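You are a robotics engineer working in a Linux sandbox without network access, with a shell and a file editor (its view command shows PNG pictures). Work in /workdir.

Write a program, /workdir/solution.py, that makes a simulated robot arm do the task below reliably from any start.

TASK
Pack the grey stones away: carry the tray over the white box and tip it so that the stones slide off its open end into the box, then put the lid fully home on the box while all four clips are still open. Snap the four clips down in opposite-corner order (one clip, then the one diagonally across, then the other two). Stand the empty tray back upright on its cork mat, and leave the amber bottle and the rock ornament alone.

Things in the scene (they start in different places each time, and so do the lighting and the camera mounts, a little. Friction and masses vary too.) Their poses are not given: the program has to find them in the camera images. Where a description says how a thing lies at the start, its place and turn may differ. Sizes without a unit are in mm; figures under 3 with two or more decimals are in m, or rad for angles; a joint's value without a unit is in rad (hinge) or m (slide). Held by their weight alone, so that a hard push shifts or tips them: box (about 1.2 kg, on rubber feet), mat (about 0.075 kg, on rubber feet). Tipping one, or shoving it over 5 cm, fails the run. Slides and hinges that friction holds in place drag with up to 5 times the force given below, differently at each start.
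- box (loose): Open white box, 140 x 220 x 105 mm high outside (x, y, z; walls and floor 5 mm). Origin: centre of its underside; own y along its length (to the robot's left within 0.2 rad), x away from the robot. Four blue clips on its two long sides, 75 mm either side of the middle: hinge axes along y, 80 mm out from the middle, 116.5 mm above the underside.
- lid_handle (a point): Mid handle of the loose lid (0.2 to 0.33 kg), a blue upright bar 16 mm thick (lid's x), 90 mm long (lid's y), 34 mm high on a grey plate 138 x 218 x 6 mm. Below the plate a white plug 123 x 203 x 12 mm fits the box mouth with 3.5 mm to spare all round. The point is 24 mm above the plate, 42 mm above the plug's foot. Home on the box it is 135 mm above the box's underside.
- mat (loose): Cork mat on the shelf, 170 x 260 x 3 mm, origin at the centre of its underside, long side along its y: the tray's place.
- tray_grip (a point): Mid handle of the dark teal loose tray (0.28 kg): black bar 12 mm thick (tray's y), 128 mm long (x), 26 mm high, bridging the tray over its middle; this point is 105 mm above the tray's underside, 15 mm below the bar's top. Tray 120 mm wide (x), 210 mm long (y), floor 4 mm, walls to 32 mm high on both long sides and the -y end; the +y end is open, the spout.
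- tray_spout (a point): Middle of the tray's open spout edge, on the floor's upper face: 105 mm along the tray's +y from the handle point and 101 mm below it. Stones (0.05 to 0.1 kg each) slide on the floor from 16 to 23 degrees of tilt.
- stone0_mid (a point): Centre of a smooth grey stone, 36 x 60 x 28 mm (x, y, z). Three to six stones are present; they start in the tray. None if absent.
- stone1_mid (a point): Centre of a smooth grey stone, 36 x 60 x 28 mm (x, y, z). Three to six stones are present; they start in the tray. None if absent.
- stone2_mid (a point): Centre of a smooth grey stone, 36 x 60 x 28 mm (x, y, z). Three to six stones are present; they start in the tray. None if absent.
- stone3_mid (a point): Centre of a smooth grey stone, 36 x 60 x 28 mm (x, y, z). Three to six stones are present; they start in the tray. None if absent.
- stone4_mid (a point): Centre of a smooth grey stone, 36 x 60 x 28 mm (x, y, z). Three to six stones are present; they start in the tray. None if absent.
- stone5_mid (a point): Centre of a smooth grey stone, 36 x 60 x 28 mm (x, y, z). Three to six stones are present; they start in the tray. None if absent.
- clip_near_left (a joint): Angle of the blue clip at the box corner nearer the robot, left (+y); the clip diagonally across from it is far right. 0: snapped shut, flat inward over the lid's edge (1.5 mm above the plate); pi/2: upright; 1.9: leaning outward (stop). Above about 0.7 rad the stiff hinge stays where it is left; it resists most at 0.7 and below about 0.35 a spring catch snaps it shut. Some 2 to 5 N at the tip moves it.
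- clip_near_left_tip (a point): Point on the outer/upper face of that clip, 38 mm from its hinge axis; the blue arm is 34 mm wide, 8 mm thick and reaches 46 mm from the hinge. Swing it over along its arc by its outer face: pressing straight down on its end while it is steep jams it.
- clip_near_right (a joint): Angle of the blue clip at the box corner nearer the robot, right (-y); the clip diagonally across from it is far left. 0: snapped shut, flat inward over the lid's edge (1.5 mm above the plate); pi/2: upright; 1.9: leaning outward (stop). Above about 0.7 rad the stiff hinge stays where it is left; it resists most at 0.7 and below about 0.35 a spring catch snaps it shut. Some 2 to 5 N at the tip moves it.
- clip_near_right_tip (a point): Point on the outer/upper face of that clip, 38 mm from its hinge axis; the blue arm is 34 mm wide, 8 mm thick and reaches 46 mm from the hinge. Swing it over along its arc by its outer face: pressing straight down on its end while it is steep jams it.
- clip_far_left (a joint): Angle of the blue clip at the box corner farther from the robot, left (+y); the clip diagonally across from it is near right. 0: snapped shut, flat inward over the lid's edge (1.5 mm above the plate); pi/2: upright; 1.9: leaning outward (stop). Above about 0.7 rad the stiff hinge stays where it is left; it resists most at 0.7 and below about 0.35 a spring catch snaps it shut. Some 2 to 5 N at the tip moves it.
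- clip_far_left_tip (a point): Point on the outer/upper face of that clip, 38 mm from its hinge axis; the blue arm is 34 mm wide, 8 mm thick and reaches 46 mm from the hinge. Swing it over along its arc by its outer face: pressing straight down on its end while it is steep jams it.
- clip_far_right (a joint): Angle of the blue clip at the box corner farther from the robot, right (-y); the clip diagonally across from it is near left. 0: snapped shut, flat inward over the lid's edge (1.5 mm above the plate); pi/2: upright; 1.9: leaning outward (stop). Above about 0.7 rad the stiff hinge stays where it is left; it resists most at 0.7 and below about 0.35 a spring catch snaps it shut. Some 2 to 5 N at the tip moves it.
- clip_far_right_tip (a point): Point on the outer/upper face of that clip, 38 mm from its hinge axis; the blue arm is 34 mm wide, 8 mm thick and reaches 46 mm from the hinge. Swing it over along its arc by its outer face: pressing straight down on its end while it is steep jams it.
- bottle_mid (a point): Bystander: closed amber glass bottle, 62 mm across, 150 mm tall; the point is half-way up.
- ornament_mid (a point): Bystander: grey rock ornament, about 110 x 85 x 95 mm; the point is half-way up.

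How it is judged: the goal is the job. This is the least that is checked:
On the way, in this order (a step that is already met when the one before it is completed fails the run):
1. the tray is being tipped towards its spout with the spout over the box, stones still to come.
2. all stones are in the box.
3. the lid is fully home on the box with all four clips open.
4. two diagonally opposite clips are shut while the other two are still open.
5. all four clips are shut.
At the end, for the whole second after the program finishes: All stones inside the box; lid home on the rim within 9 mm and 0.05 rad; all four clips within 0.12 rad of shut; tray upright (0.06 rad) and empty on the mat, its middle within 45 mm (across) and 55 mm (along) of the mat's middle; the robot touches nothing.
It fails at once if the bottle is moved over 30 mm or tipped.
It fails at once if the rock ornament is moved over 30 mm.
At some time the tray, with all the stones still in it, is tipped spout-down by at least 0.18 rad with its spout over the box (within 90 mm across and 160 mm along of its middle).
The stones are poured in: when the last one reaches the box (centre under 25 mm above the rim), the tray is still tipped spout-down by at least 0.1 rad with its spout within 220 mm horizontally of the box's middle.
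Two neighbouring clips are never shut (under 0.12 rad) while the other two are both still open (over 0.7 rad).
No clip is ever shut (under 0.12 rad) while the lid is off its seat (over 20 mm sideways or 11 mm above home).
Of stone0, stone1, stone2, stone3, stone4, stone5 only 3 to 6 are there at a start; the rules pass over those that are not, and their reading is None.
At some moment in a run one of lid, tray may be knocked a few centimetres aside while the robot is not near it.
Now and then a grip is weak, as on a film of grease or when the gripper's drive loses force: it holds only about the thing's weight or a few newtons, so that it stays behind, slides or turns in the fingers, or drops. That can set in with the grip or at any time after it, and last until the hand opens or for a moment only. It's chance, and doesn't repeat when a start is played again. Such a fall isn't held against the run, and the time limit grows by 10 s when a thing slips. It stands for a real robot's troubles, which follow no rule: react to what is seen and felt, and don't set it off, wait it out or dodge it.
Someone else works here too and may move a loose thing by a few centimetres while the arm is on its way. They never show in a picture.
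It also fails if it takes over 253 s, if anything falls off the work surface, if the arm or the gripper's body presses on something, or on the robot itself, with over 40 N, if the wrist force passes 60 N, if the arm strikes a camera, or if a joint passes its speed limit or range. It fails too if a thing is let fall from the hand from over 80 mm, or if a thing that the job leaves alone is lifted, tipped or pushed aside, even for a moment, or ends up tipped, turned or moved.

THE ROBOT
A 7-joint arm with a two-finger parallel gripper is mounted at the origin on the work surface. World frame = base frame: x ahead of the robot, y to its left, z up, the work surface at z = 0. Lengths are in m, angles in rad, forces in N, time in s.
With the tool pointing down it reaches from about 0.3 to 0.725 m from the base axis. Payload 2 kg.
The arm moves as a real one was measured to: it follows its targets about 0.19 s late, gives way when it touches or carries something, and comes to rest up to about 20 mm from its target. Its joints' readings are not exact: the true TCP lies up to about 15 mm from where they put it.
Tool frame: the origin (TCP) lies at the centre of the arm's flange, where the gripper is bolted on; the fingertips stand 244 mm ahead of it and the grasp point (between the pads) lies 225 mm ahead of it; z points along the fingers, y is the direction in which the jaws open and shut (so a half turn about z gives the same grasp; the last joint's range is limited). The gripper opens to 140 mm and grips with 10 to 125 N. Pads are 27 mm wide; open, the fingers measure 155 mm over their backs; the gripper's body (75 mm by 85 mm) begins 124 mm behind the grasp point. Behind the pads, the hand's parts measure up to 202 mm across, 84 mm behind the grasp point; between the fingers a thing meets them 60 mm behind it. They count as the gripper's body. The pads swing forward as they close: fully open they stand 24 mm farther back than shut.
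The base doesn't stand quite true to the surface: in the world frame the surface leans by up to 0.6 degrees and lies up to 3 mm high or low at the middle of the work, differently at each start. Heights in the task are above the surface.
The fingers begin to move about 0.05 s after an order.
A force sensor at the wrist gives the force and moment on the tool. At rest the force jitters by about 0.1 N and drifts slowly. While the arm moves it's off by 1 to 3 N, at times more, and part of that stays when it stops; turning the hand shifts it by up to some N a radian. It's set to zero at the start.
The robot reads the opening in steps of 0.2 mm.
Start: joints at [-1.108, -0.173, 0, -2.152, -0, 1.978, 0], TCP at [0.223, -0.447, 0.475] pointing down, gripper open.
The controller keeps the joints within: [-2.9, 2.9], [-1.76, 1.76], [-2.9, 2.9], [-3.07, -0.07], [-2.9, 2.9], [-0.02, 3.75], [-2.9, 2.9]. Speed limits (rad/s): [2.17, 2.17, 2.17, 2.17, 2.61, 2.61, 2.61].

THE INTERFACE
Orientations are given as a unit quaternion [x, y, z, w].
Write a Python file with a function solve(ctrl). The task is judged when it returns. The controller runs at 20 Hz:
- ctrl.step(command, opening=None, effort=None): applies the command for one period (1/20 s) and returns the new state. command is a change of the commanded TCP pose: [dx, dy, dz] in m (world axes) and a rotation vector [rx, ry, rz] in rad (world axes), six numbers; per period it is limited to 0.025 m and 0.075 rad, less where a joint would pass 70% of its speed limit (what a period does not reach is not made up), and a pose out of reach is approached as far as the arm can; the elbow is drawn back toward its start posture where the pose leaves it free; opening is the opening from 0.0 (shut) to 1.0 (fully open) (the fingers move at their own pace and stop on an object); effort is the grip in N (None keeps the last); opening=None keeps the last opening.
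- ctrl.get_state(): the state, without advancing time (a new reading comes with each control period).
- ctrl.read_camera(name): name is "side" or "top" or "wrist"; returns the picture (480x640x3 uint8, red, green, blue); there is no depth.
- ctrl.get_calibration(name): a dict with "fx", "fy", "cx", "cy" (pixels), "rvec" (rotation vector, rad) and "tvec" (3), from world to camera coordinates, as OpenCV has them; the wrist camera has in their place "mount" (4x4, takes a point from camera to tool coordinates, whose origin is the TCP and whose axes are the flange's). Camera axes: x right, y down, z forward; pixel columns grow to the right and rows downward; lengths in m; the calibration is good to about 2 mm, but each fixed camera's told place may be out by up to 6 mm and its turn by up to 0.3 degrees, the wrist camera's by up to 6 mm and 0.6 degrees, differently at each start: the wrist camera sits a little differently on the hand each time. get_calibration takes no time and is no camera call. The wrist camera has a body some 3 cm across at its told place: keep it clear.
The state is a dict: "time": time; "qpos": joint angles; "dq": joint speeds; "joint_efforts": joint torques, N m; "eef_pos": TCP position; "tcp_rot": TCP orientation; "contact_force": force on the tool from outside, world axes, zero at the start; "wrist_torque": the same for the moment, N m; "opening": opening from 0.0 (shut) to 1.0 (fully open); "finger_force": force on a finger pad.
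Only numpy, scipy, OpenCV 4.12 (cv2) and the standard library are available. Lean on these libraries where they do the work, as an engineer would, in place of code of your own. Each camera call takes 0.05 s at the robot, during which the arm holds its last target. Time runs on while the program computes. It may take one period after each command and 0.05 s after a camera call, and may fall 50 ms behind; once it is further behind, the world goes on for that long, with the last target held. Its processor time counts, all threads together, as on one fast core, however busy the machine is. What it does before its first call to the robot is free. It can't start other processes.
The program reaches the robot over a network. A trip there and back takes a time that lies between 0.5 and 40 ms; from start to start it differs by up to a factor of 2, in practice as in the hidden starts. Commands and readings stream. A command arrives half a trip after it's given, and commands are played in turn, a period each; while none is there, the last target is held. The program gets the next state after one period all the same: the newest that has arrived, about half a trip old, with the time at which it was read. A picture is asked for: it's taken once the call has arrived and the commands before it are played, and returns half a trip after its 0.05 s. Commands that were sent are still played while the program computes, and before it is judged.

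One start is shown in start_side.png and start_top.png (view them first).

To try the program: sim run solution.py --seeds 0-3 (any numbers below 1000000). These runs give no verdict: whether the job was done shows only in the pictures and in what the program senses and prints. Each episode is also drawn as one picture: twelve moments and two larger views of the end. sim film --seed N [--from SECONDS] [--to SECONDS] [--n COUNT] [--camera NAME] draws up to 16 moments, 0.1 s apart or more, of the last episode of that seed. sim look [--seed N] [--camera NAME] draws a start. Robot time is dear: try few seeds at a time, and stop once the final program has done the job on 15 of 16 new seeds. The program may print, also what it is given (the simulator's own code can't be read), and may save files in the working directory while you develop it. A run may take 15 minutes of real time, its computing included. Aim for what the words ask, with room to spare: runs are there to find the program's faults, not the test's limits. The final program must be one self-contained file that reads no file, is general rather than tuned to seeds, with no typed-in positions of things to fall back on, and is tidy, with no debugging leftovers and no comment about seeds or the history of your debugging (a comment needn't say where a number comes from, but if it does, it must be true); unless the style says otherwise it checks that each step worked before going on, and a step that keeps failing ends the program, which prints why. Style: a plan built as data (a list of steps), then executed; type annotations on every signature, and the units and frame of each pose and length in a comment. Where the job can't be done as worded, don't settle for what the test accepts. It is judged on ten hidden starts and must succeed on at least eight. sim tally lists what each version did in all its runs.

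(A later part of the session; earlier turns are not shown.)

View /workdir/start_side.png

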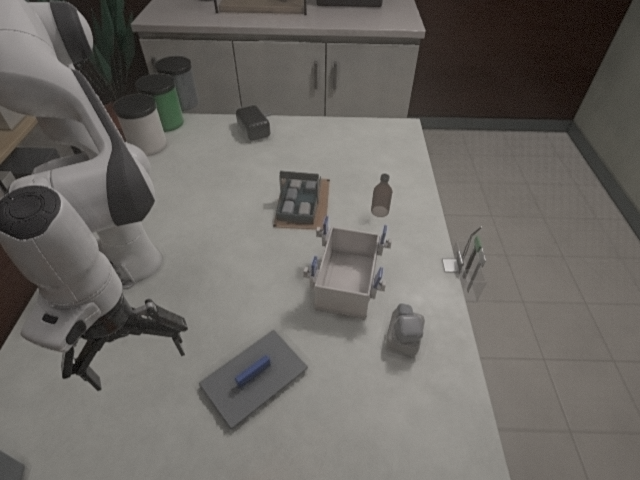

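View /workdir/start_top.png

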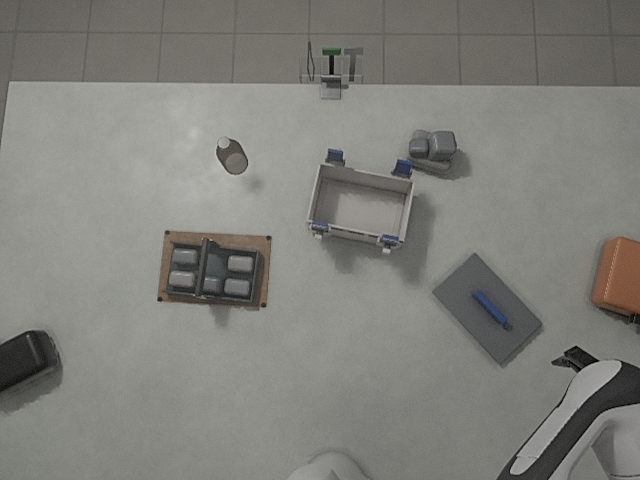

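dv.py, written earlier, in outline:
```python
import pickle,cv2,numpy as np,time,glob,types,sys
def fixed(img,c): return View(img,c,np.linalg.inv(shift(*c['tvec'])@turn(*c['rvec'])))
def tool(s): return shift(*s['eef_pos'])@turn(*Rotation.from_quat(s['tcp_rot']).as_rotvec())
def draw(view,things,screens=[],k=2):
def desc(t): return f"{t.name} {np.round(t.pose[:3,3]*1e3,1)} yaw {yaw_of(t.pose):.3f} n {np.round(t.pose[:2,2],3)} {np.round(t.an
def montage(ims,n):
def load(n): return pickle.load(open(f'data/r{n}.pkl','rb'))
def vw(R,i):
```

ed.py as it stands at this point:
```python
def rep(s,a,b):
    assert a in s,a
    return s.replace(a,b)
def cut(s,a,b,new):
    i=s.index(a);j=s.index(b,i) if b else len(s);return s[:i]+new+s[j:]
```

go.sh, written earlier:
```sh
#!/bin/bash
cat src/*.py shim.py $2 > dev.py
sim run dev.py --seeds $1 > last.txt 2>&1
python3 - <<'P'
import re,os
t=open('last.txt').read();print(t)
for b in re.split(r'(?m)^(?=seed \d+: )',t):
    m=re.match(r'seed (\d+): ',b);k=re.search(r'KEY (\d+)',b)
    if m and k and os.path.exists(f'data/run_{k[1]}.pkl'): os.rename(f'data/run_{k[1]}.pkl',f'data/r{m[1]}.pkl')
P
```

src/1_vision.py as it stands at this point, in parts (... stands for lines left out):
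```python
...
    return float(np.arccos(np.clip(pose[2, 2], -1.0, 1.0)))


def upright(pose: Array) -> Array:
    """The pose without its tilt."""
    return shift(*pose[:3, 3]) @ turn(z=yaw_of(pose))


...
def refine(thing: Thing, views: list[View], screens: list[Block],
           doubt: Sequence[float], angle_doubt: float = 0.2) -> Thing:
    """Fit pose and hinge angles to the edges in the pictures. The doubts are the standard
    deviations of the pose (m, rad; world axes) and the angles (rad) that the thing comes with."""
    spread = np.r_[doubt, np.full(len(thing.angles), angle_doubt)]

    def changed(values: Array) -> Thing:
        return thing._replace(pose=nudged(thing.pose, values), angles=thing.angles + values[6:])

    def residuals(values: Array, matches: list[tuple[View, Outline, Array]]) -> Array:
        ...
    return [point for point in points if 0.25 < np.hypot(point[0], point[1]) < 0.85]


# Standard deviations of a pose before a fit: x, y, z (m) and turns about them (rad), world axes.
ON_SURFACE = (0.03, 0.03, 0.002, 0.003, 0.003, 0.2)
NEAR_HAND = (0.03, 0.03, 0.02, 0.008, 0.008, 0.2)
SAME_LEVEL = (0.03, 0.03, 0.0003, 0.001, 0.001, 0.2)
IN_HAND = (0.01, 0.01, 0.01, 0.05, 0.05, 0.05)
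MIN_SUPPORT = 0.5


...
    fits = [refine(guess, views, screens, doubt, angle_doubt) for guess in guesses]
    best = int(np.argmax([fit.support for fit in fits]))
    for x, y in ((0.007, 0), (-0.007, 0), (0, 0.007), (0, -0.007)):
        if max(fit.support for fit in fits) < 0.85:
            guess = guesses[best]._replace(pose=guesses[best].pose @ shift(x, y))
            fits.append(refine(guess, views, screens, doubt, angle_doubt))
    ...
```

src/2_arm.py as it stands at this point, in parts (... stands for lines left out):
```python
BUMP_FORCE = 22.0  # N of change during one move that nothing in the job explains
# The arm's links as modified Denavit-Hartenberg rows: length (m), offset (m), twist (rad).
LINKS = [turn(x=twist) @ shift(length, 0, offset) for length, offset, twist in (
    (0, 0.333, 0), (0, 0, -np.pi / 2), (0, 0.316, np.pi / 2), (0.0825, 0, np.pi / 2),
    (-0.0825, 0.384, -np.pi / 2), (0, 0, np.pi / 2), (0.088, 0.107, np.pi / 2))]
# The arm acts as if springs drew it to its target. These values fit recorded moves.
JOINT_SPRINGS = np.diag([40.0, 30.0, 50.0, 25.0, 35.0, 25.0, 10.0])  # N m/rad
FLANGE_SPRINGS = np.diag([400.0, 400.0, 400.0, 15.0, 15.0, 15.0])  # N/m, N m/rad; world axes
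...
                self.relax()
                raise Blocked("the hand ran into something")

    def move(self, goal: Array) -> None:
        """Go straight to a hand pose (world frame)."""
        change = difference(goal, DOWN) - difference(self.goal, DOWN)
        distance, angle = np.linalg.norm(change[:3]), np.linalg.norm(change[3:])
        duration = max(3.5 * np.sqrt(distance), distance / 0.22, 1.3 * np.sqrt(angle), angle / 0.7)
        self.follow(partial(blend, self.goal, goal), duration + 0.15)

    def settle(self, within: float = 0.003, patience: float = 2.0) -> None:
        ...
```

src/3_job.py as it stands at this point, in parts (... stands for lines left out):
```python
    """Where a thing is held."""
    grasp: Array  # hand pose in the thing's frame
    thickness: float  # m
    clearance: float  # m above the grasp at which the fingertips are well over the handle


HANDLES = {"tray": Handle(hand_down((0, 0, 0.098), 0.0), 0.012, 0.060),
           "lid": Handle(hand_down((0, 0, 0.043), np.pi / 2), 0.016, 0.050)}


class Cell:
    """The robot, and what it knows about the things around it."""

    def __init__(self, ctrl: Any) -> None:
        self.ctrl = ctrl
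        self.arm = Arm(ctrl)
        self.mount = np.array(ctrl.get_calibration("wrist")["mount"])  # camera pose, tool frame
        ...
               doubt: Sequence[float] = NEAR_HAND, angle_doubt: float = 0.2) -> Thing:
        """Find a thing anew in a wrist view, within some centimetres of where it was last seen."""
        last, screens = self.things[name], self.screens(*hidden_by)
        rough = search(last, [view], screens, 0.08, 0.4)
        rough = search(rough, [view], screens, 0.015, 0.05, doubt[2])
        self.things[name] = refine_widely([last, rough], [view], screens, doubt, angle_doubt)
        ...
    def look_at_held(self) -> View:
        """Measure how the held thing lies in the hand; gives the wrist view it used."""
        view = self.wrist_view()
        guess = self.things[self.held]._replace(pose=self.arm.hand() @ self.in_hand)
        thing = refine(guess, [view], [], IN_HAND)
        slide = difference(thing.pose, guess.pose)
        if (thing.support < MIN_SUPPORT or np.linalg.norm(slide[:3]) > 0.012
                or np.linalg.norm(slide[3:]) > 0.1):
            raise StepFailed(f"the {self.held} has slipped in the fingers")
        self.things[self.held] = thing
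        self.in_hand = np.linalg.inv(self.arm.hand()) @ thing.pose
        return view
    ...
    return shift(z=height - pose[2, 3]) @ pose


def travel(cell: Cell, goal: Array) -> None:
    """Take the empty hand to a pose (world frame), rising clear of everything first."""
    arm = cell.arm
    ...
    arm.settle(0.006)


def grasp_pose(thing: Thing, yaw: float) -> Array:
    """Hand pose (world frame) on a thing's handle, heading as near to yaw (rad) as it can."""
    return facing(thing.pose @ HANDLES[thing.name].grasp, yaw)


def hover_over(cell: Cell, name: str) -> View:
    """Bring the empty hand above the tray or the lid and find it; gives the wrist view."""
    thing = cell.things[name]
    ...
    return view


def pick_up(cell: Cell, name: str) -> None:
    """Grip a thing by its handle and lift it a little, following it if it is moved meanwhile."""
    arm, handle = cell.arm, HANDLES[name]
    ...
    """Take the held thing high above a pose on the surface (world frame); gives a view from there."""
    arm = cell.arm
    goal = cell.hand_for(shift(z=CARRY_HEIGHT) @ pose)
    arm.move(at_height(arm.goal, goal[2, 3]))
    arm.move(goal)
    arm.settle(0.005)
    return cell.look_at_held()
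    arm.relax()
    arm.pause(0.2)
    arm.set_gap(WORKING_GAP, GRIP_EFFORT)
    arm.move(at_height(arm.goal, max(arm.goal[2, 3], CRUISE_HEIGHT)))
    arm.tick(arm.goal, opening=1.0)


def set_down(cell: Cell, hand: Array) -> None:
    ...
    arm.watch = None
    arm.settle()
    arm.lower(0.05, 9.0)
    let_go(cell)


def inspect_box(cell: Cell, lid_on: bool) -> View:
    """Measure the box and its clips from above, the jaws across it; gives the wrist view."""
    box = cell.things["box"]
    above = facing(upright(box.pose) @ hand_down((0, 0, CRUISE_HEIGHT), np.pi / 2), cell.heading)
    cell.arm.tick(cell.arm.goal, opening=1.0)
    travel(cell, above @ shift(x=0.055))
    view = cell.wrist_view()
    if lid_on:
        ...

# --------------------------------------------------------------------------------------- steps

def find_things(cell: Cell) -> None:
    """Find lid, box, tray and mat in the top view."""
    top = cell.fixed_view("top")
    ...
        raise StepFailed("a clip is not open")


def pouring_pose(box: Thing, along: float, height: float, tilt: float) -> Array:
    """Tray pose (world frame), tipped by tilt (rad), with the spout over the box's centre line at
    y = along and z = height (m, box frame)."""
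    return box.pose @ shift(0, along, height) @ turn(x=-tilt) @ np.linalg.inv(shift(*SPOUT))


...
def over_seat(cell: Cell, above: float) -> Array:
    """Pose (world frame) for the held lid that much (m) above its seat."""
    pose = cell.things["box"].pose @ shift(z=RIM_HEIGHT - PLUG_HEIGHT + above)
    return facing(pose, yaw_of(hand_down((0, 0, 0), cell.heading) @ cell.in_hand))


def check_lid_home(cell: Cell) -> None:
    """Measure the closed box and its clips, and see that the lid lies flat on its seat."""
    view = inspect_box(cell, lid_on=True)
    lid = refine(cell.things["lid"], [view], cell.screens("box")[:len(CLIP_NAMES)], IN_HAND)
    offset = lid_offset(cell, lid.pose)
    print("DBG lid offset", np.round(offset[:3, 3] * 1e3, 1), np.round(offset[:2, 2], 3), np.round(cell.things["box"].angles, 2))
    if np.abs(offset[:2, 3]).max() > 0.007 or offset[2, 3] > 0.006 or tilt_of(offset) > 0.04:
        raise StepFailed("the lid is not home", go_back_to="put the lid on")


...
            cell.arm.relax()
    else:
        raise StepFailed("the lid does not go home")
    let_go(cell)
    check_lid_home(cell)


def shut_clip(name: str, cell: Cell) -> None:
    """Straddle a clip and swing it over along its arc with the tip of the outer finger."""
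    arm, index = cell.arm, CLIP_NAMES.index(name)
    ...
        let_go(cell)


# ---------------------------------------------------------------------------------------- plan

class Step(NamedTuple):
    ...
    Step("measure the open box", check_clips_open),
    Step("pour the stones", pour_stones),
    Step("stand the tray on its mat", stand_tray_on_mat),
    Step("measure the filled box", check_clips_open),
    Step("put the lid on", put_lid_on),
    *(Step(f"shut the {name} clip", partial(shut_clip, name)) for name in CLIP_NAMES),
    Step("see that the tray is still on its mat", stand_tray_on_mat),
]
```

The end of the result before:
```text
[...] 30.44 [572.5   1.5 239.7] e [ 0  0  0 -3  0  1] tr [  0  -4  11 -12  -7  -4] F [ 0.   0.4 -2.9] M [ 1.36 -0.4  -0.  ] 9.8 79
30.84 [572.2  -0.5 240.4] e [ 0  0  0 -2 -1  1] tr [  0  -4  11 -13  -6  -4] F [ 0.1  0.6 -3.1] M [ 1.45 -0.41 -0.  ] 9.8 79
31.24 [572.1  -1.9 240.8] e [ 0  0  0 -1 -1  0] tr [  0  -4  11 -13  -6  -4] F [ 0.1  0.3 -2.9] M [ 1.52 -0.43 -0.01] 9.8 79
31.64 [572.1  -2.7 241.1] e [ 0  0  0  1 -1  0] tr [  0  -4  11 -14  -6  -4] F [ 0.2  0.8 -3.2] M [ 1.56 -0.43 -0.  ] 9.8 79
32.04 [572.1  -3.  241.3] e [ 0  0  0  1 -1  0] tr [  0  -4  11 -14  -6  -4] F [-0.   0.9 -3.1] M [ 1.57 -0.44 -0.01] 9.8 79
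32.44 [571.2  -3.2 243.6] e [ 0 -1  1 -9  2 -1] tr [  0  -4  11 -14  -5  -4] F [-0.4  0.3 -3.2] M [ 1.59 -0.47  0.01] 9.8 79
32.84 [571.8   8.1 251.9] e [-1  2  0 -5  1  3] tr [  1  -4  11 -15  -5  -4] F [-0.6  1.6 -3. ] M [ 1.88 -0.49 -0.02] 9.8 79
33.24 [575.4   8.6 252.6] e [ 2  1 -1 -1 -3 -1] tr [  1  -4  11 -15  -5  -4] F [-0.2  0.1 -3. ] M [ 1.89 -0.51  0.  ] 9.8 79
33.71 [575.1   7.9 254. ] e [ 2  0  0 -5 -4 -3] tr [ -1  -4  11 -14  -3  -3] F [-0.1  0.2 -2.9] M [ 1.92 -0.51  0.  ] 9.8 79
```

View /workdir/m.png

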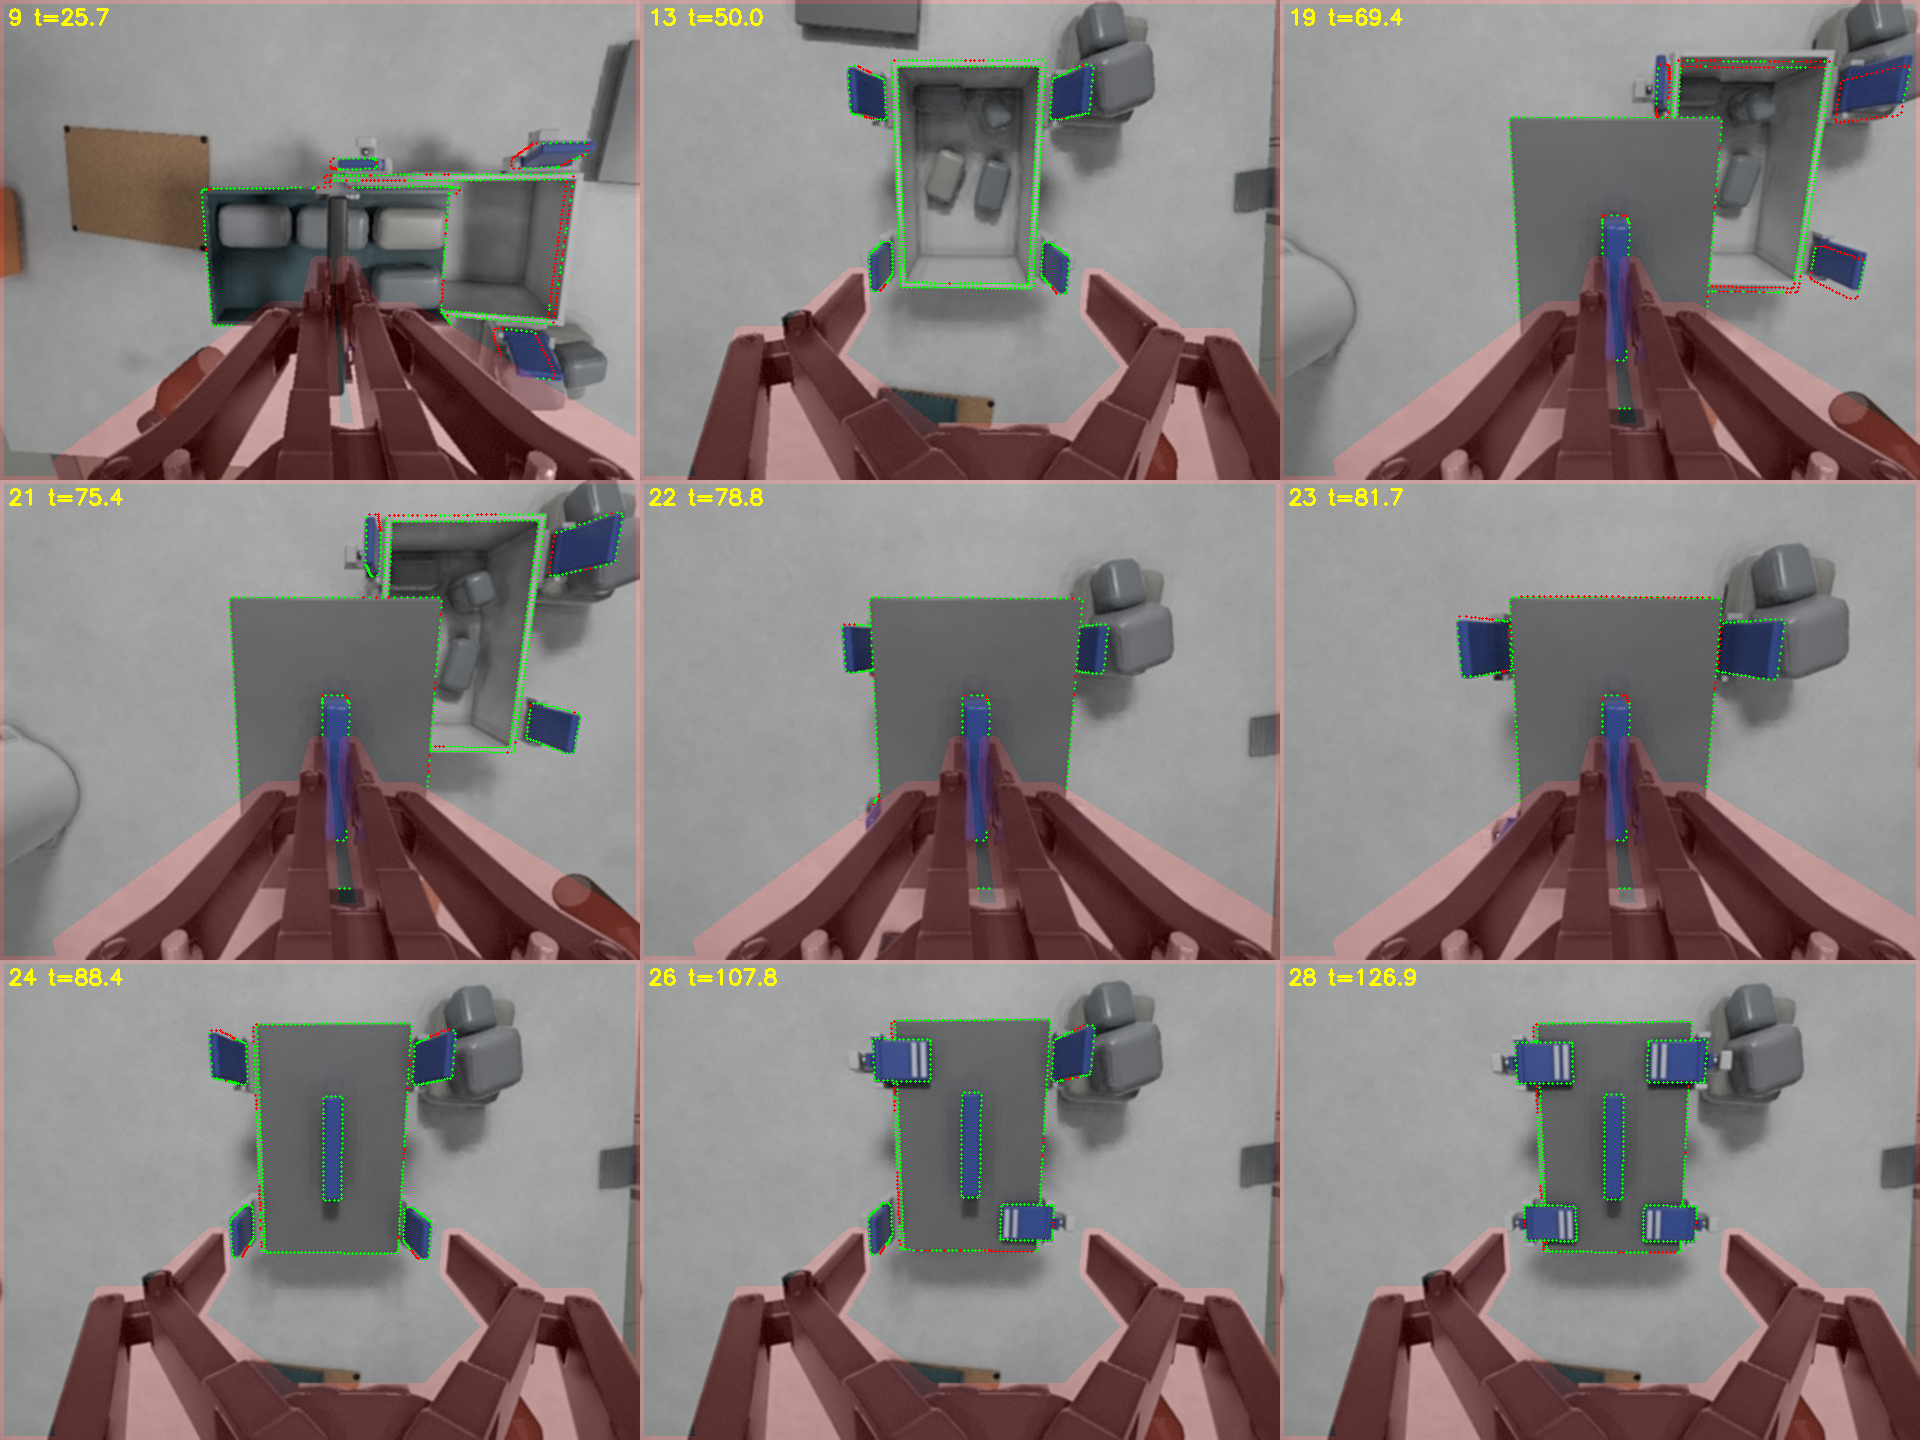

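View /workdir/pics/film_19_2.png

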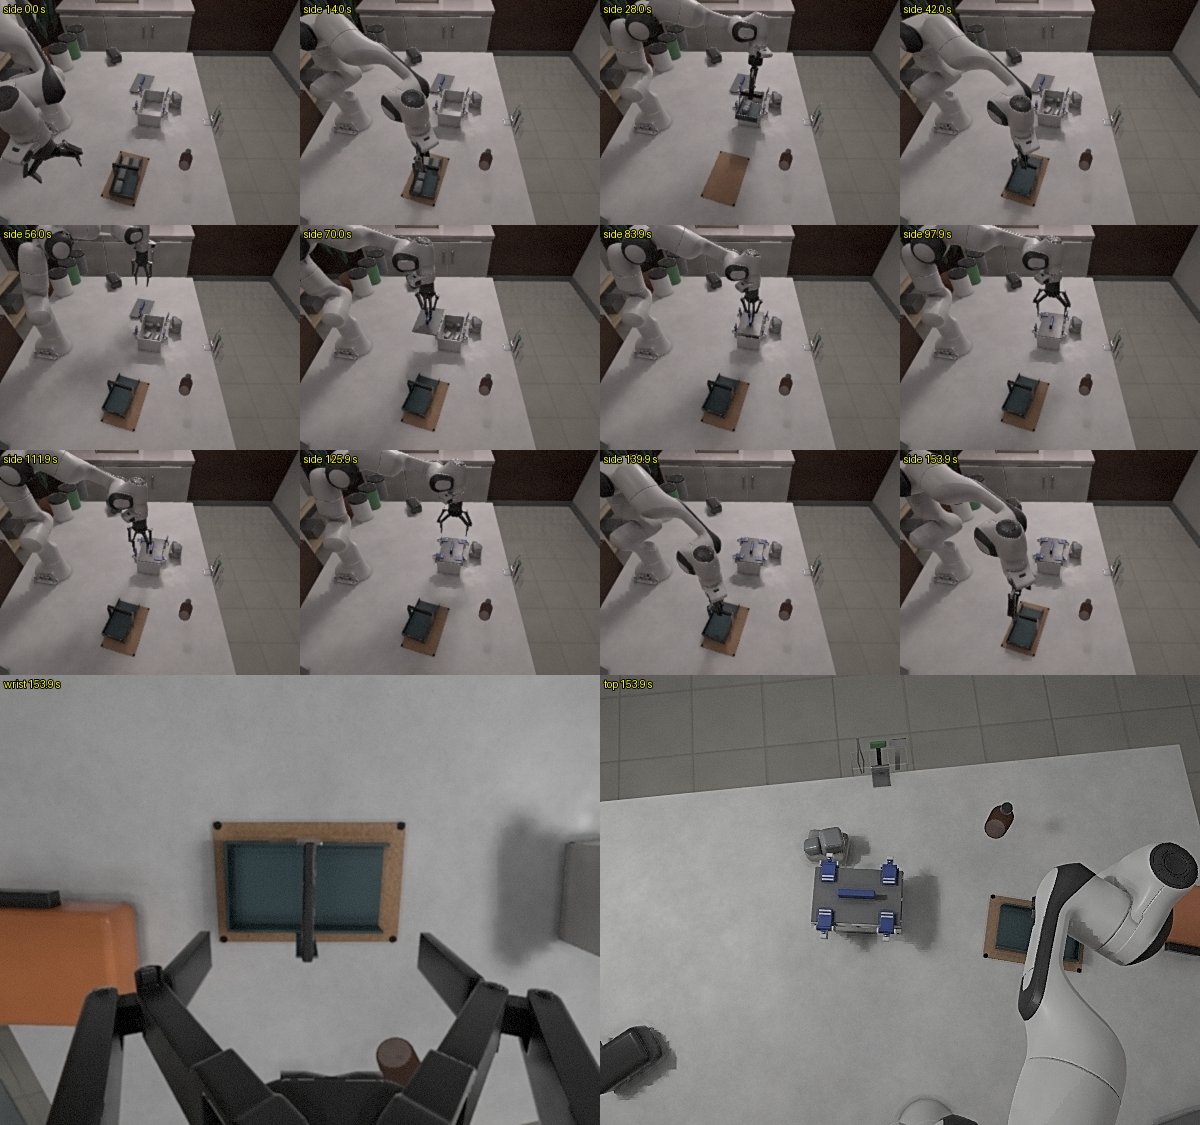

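```bash
cd /workdir; python3 - <<'E'
from dv import *
R=load(2);L=R['log'];V=np.array([abs(s['dq']) for s,_,_ in L]);print(V.max(0),[round(L[i][0]['time'],1) for i in V.argmax(0)])
for s,g,t in L[::6]:
    if 25<s['time']<30: print(round(s['time'],1),round(np.pi-tilt_of(tool(s)),3),s['contact_force'][2].round(1))
E
python3 - <<'E'
from ed import *
s=open('src/1_vision.py').read()
s=rep(s,"return thing._replace(pose=nudged(thing.pose, values), angles=thing.angles + values[6:])","""pose = thing.pose @ shift(*values[:3]) @ turn(*values[3:6])
        return thing._replace(pose=pose, angles=thing.angles + values[6:])""")
s=rep(s,"deviations of the pose (m, rad; world axes) and","deviations of the pose (m, rad; its own axes) and")
s=cut(s,"# Standard deviations of a pose","MIN_SUPPORT =",'''# Standard deviations of a pose before a fit: along (m) and about (rad) the thing's own x, y, z.
ON_SURFACE = (0.03, 0.03, 0.002, 0.003, 0.003, 0.2)
STANDING = (0.03, 0.03, 0.02, 0.005, 0.005, 0.2)
SAME_LEVEL = (0.03, 0.03, 0.0003, 0.001, 0.001, 0.2)
UNMOVED = (0.002, 0.002, 0.0003, 0.001, 0.001, 0.001)
ANY_TILT = (0.02, 0.02, 0.02, 0.1, 0.1, 0.1)
''')
s=rep(s,"for fit in fits) < 0.85","for fit in fits) < 0.82")
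s=rep(s,'''def upright(pose: Array) -> Array:
    """The pose without its tilt."""
    return shift(*pose[:3, 3]) @ turn(z=yaw_of(pose))''','''def upright(pose: Array, pivot: float = 0.0) -> Array:
    """The pose without its tilt, righted about the point pivot (m) up its own z."""
    return shift(*pose[:3, 3] + pivot * pose[:3, 2]) @ turn(z=yaw_of(pose)) @ shift(z=-pivot)''')
s+='''

def find_fallen(thing: Thing, top: View, side: View) -> Thing:
    """Find a thing that was dropped from its pose. It may have landed askew or on the box."""
    below = thing._replace(pose=shift(z=-thing.pose[2, 3]) @ upright(thing.pose))
    flat = refine(search(below, [top], [], 0.12, 0.8), [top], [], ON_SURFACE)
    return best_fit([flat], thing.name)
'''
open('src/1_vision.py','w').write(s)

s=open('src/2_arm.py').read()
s=rep(s,"distance / 0.22, 1.3 * np.sqrt(angle), angle / 0.7)","1.3 * np.sqrt(angle), distance / 0.3 + angle / 0.9)")
s=rep(s,"duration = max(3.5 * np.sqrt(distance), 1.3 * np.sqrt(angle), distance / 0.3 + angle / 0.9)","""duration = max(3.5 * np.sqrt(distance), 1.3 * np.sqrt(angle),
                       np.hypot(distance / 0.22, angle / 0.7))""")
s=rep(s,'''    def move(self, goal: Array) -> None:
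        """Go straight to a hand pose (world frame)."""''','''    def move(self, goal: Array, bump: float = BUMP_FORCE) -> None:
        """Go straight to a hand pose (world frame); bump as in follow()."""''')
s=rep(s,"duration + 0.15)","duration + 0.15, bump)")
open('src/2_arm.py','w').write(s)

s=open('src/3_job.py').read()
s=s.replace("NEAR_HAND","STANDING")
s=rep(s,'''well over the handle
''','''well over the handle
    play: Sequence[float]  # how freely the held thing moves along (m) and about (rad) its axes
''')
s=cut(s,'HANDLES = ','class Cell','''HANDLES = {
    "tray": Handle(hand_down((0, 0, 0.098), 0.0), 0.012, 0.060,
                   (0.01, 0.001, 0.01, 0.002, 0.03, 0.01)),
    "lid": Handle(hand_down((0, 0, 0.042), np.pi / 2), 0.016, 0.050,
                  (0.003, 0.01, 0.01, 0.03, 0.005, 0.01)),
}


''')
s=cut(s,'''        guess = self.things[self.held]''','''        self.things[self.held] = thing''','''        handle, hand = HANDLES[self.held], self.arm.hand()
        last = self.things[self.held]._replace(pose=hand @ self.in_hand)
        grasp = facing(handle.grasp, yaw_of(np.linalg.inv(self.in_hand)))
        ideal = last._replace(pose=hand @ np.linalg.inv(grasp))
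        thing = refine_widely([ideal, last], [view], [], handle.play)
        slide = difference(thing.pose @ grasp, hand)
        if np.linalg.norm(slide[:3]) > 0.018 or np.linalg.norm(slide[3:]) > 0.12:
            raise StepFailed(f"the {self.held} has slipped in the fingers")
''')
s=rep(s,"CLIP_NAMES)], IN_HAND)","CLIP_NAMES)], ANY_TILT)")
s=rep(s,'''        rough = search(last''','''        if doubt is STANDING:
            last = last._replace(pose=upright(last.pose))
        rough = search(last''')
s=rep(s,"    return box.pose @ shift(0, along, height) @ turn(x=-tilt) @ np.linalg.inv(shift(*SPOUT))","""    spout = upright(box.pose, RIM_HEIGHT) @ shift(0, along, height) @ turn(x=-tilt)
    return spout @ np.linalg.inv(shift(*SPOUT))""")
s=rep(s,'''def pouring_pose''','''def check_filled_box(cell: Cell) -> None:
    """Measure the box again, with the hand turned as it will be when it brings the lid."""
    cell.heading = np.copysign(np.pi / 2, yaw_of(approach_pose(cell.things["lid"])))
    check_clips_open(cell)


def pouring_pose''')
s=rep(s,'"measure the filled box", check_clips_open','"measure the filled box", check_filled_box')
s=cut(s,'def hover_over','def pick_up','''def approach_pose(thing: Thing) -> Array:
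    """Hand pose (world frame) high over a handle, turned so that the last joint has room."""
    bearing = np.arctan2(thing.pose[1, 3], thing.pose[0, 3])
    grasp = grasp_pose(thing._replace(pose=upright(thing.pose)), bearing / 2)
    return at_height(grasp, max(CRUISE_HEIGHT, grasp[2, 3] + 0.12))


def hover_over(cell: Cell, name: str) -> View:
    """Bring the empty hand above the tray or the lid and find it; gives the wrist view."""
    travel(cell, approach_pose(cell.things[name]))
    view = cell.wrist_view()
    cell.locate(name, view)
    return view


''')
s=cut(s,'def travel','def grasp_pose','''def rise(arm: Arm, height: float) -> None:
    """Go straight up until the grasp point is at least at world z = height (m)."""
    if arm.goal[2, 3] < height - 0.005:
        arm.move(at_height(arm.goal, height), bump=np.inf)


def travel(cell: Cell, goal: Array) -> None:
    """Take the empty hand to a pose (world frame), rising clear and opening first."""
    arm = cell.arm
    rise(arm, max(CRUISE_HEIGHT, goal[2, 3]) - 0.02)
    arm.tick(arm.goal, opening=1.0)
    arm.move(goal)
    arm.settle(0.006)


''')
s=rep(s,"    cell.arm.tick(cell.arm.goal, opening=1.0)\n","")
s=rep(s,"    arm.move(at_height(arm.goal, goal[2, 3]))\n","    rise(arm, goal[2, 3])\n")
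s=rep(s,"""    arm.move(at_height(arm.goal, max(arm.goal[2, 3], CRUISE_HEIGHT)))
    arm.tick(arm.goal, opening=1.0)
""","""    rise(arm, CRUISE_HEIGHT)
""")
s=rep(s,"-np.pi / 2)\n    pictures","cell.heading)\n    pictures")
s=cut(s,'def shut_clip','# ---------------------------------------------------------------------------------------- plan','''def at_clip(cell: Cell, name: str, angle: float, radius: float, stand_off: float = 0.0) -> Array:
    """Hand pose (world frame) astride a clip at angle (rad), with the outer fingertip radius (m)
    from the hinge and stand_off (m, along the box's x) outside the clip's outer face."""
    x, y, z = transform(clip_frame(name, angle), np.array([radius, 0.0, 0.004]))
    x -= CLIP_SIDES[name][0] * (WORKING_GAP / 2 - stand_off)
    z += tip_depth(WORKING_GAP) - GRASP_DEPTH
    box = upright(cell.things["box"].pose, HINGE[2])
    return facing(box @ hand_down((x, y, z), np.pi / 2), cell.heading)


def shut_clip(name: str, cell: Cell) -> None:
    """Straddle a clip and swing it over along its arc with the tip of the outer finger."""
    arm, index = cell.arm, CLIP_NAMES.index(name)
    angle = cell.things["box"].angles[index]

    def swing(share: float) -> Array:
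        # The finger slides a little towards the hinge, so its friction holds the box down.
        return at_clip(cell, name, angle + share * (0.1 - angle), 0.038 - 0.008 * share)

    start = at_clip(cell, name, angle, 0.038, 0.012)
    arm.tick(arm.goal, opening=WORKING_GAP / FULL_GAP, effort=GRIP_EFFORT)
    arm.move(at_height(start, cell.things["box"].pose[2, 3] + 0.195))
    arm.settle()
    if arm.lower(arm.goal[2, 3] - start[2, 3], 5.0, 0.05):
        raise StepFailed(f"the finger landed on the {name} clip", go_back_to=CHECK_LID)
    expected = cell.things["lid"].pose
    if np.linalg.norm(difference(cell.locate("lid", cell.wrist_view()).pose, expected)[:2]) > 0.008:
        raise StepFailed("the box has been moved", go_back_to=CHECK_LID)
    arm.move(swing(0.0))
    arm.follow(swing, 2.5)
    arm.relax()
    box = cell.things["box"]
    cell.things["box"] = box._replace(angles=np.where(np.arange(4) == index, 0.0, box.angles))
    check_lid_home(cell)
    if cell.things["box"].angles[index] > 0.3:
        raise StepFailed(f"the {name} clip is not shut")


def recover(cell: Cell) -> None:
    """After a failure, put back what is still held, get clear, and find what was dropped."""
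    arm, name = cell.arm, cell.held
    arm.watch = None
    arm.pause(0.4)
    if name and arm.gap() > HANDLES[name].thickness / 2:
        with contextlib.suppress(Blocked):
            if np.linalg.norm(difference(cell.taken_from, arm.goal)[:2]) > 0.02:
                rise(arm, cell.taken_from[2, 3] + CARRY_HEIGHT + 0.02)
            set_down(cell, cell.taken_from)
    let_go(cell)
    if name:
        rise(arm, 0.34)
        travel(cell, at_height(cell.parking, 0.34))
        cell.things[name] = find_fallen(cell.things[name], cell.fixed_view("top"),
                                        cell.fixed_view("side"))


''')
s=rep(s,'''    let_go(cell)
    check_lid_home(cell)
''','''    let_go(cell)
''')
s=rep(s,'go_back_to="put the lid on"','go_back_to=PUT_LID_ON')
s=rep(s,'    Step("put the lid on", put_lid_on),\n','    Step(PUT_LID_ON, put_lid_on),\n    Step(CHECK_LID, check_lid_home),\n')
s=rep(s,'def find_things','''# Names of the steps that a later one can send the plan back to.
PUT_LID_ON = "put the lid on"
CHECK_LID = "see that the lid is home"


def find_things''')
open('src/3_job.py','w').write(s)
E
sed -i 's/NEAR_HAND/STANDING/g' a*.py
./go.sh 3-6;  sim tally | tail -2
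```

```text
[0.3599 0.5135 0.3432 0.54   0.4718 0.4807 1.788 ] [37.5, 71.0, 9.6, 74.4, 34.8, 146.2, 9.8]
25.2 0.253 -6.2
25.6 0.253 -5.4
26.4 0.254 -5.7
26.7 0.263 -5.4
27.0 0.269 -5.4
27.3 0.287 -5.6
27.6 0.298 -5.7
27.9 0.3 -4.2
28.2 0.303 -4.1
28.5 0.309 -3.5
28.8 0.321 -2.3
29.1 0.339 -2.9
29.4 0.361 -2.2
29.7 0.388 -2.8
seed 3: ran (144.32 s, 14.42 s of it while the program computed)
  peaks (forces smoothed over 0.04 s; joint_speed as a share of its limit): {'wrist_N': 13.1, 'joint_speed': 0.53}; upsets: ['box was moved 25 mm at 5.6 s', 'tray knocked at 45.5 s']
  printed:
      0.0 s  done: find the things
      6.4 s  done: calibrate the wrist camera
      8.0 s  done: measure the open box
     36.6 s  done: pour the stones
     68.3 s  done: stand the tray on its mat
     71.9 s  done: measure the filled box
    DBG aim [-0.9  2.5  0.  -0.1 -0.  -0.1] 0.55
    DBG aim [-0.2  2.5  0.  -0.1 -0.1 -0.1] 0.53
    DBG seated 0 [ 2.6  0.8 -2.4]
     98.0 s  done: put the lid on
    DBG lid offset [ 3.1 -0.1 -2.8] [-0.014  0.007] [1.71 1.52 1.56 1.74]
     99.4 s  done: see that the lid is home
    DBG lid offset [ 3.1  0.5 -3.2] [-0.016  0.014] [-0.22  1.52  1.57  1.74]
    109.2 s  done: shut the near left clip
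    DBG lid offset [ 3.   1.8 -2.1] [-0.015  0.013] [-0.07 -0.01  1.56  1.73]
    119.2 s  done: shut the far right clip
    DBG lid offset [ 3.2  1.2 -2.6] [-0.014  0.016] [-0.15  0.08  0.06  1.74]
    128.2 s  done: shut the near right clip
    DBG lid offset [ 3.2  1.1 -1.8] [-0.013  0.009] [-0.1   0.1   0.05 -0.03]
    138.0 s  done: shut the far left clip
    142.5 s  done: see that the tray is still on its mat
    The job is done.
    KEY 209015
seed 4: ran (104.79 s, 8.12 s of it while the program computed)
  peaks (forces smoothed over 0.04 s; joint_speed as a share of its limit): {'wrist_N': 7.94, 'joint_speed': 0.54}
  printed:
      0.0 s  done: find the things
      6.3 s  done: calibrate the wrist camera
      7.7 s  done: measure the open box
     35.3 s  done: pour the stones
     45.7 s  done: stand the tray on its mat
     49.3 s  done: measure the filled box
    DBG aim [-0.8  2.5  0.1 -0.  -0.   0.1] 0.7
    DBG aim [-0.6  0.7  0.1  0.  -0.  -0. ] 0.33
      the box is no longer under the lid
    DBG aim [-0.7  2.1  0.  -0.  -0.   0.1] 0.68
    DBG aim [-0.3  0.8  0.  -0.  -0.  -0. ] 0.34
      the box is no longer under the lid
    DBG aim [-0.6  2.   0.  -0.1 -0.   0.1] 0.66
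    DBG aim [-0.3  0.9 -0.  -0.1 -0.   0. ] 0.32
      the box is no longer under the lid
     91.6 s  failed: put the lid on: the lid does not go home
    Traceback (most recent call last):
      File "/workdir/dev.py", line 1188, in solve
        step.action(cell)
        ~~~~~~~~~~~^^^^^^
      File "/workdir/dev.py", line 1096, in put_lid_on
        raise StepFailed("the lid does not go home")
    program.StepFailed: the lid does not go home
    
    During handling of the above exception, another exception occurred:
    
    Traceback (most recent call last):
      File "/workdir/dev.py", line 1218, in solve
        try: _solve(_W(ctrl))
             ~~~~~~^^^^^^^^^^
      File "/workdir/dev.py", line 1194, in solve
        recover(cell)
        ~~~~~~~^^^^^^
      File "/workdir/dev.py", line 1151, in recover
        travel(cell, at_height(cell.parking, 0.34))
                               ^^^^^^^^^^^^
    AttributeError: 'Cell' object has no attribute 'parking'
    
    KEY 250208
seed 5: ran (140.86 s, 12.71 s of it while the program computed)
  peaks (forces smoothed over 0.04 s; joint_speed as a share of its limit): {'wrist_N': 12.77, 'joint_speed': 0.51}; upsets: ['tray knocked at 52.2 s']
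  printed:
      0.0 s  done: find the things
      5.8 s  done: calibrate the wrist camera
      7.4 s  done: measure the open box
     36.6 s  done: pour the stones
     47.2 s  done: stand the tray on its mat
     51.0 s  done: measure the filled box
    DBG aim [-0.2  1.7  0.  -0.  -0.  -0.1] 0.6
    DBG aim [ 0.4  3.9  0.2  0.2 -0.1 -0.3] 0.5
    DBG seated 0 [ 2.1 -0.5 -2.9]
     75.9 s  done: put the lid on
    DBG lid offset [ 3.6  0.6 -1.4] [-0.016  0.009] [1.59 1.8  1.96 1.56]
     77.3 s  done: see that the lid is home
    DBG lid offset [ 3.4  0.7 -1.7] [-0.015  0.01 ] [-0.05  1.79  1.77  1.56]
     87.0 s  done: shut the near left clip
    DBG lid offset [ 3.6  0.7 -1.7] [-0.017  0.008] [-0.05  0.01  1.75  1.56]
     96.8 s  done: shut the far right clip
    DBG lid offset [ 3.5  1.3 -1.9] [-0.016  0.006] [ 0.03 -0.04 -0.02  1.56]
    105.5 s  done: shut the near right clip
    DBG lid offset [ 3.7  0.4 -1. ] [-0.015  0.013] [-0.03  0.05  0.03 -0.  ]
    115.3 s  done: shut the far left clip
    139.2 s  done: see that the tray is still on its mat
    The job is done.
    KEY 173406
seed 6: ran (104.21 s, 7.84 s of it while the program computed)
  peaks (forces smoothed over 0.04 s; joint_speed as a share of its limit): {'wrist_N': 9.01, 'joint_speed': 0.54}; upsets: ['lid knocked at 18.4 s']
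  printed:
      0.0 s  done: find the things
      6.1 s  done: calibrate the wrist camera
      7.7 s  done: measure the open box
     38.5 s  done: pour the stones
     49.7 s  done: stand the tray on its mat
     53.7 s  done: measure the filled box
    DBG aim [-1.6  1.3 -0.1  0.  -0.  -0. ] 0.84
      the lid does not pass between the clips
    DBG aim [-1.6  1.2 -0.1  0.  -0.  -0. ] 0.82
      the lid does not pass between the clips
    DBG aim [-1.4  1.8 -0.1  0.  -0.  -0. ] 0.92
      the lid does not pass between the clips
     91.5 s  failed: put the lid on: the lid does not go home
    Traceback (most recent call last):
      File "/workdir/dev.py", line 1188, in solve
        step.action(cell)
        ~~~~~~~~~~~^^^^^^
      File "/workdir/dev.py", line 1096, in put_lid_on
        raise StepFailed("the lid does not go home")
    program.StepFailed: the lid does not go home
    
    During handling of the above exception, another exception occurred:
    
    Traceback (most recent call last):
      File "/workdir/dev.py", line 1218, in solve
        try: _solve(_W(ctrl))
             ~~~~~~^^^^^^^^^^
      File "/workdir/dev.py", line 1194, in solve
        recover(cell)
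        ~~~~~~~^^^^^^
      File "/workdir/dev.py", line 1151, in recover
        travel(cell, at_height(cell.parking, 0.34))
                               ^^^^^^^^^^^^
    AttributeError: 'Cell' object has no attribute 'parking'
    
    KEY 23838
seed 3 drawn, picture: /workdir/pics/film_23_3.png
seed 4 drawn, picture: /workdir/pics/film_23_4.png
seed 5 drawn, picture: /workdir/pics/film_23_5.png
seed 6 drawn, picture: /workdir/pics/film_23_6.png
4 run

version 8, dev.py: 4 runs, on seeds 3-6; peak wrist force 13 N, highest fall 43 mm, largest shift of a thing to be left alone 0 mm
The program as it stands hasn't run.
```

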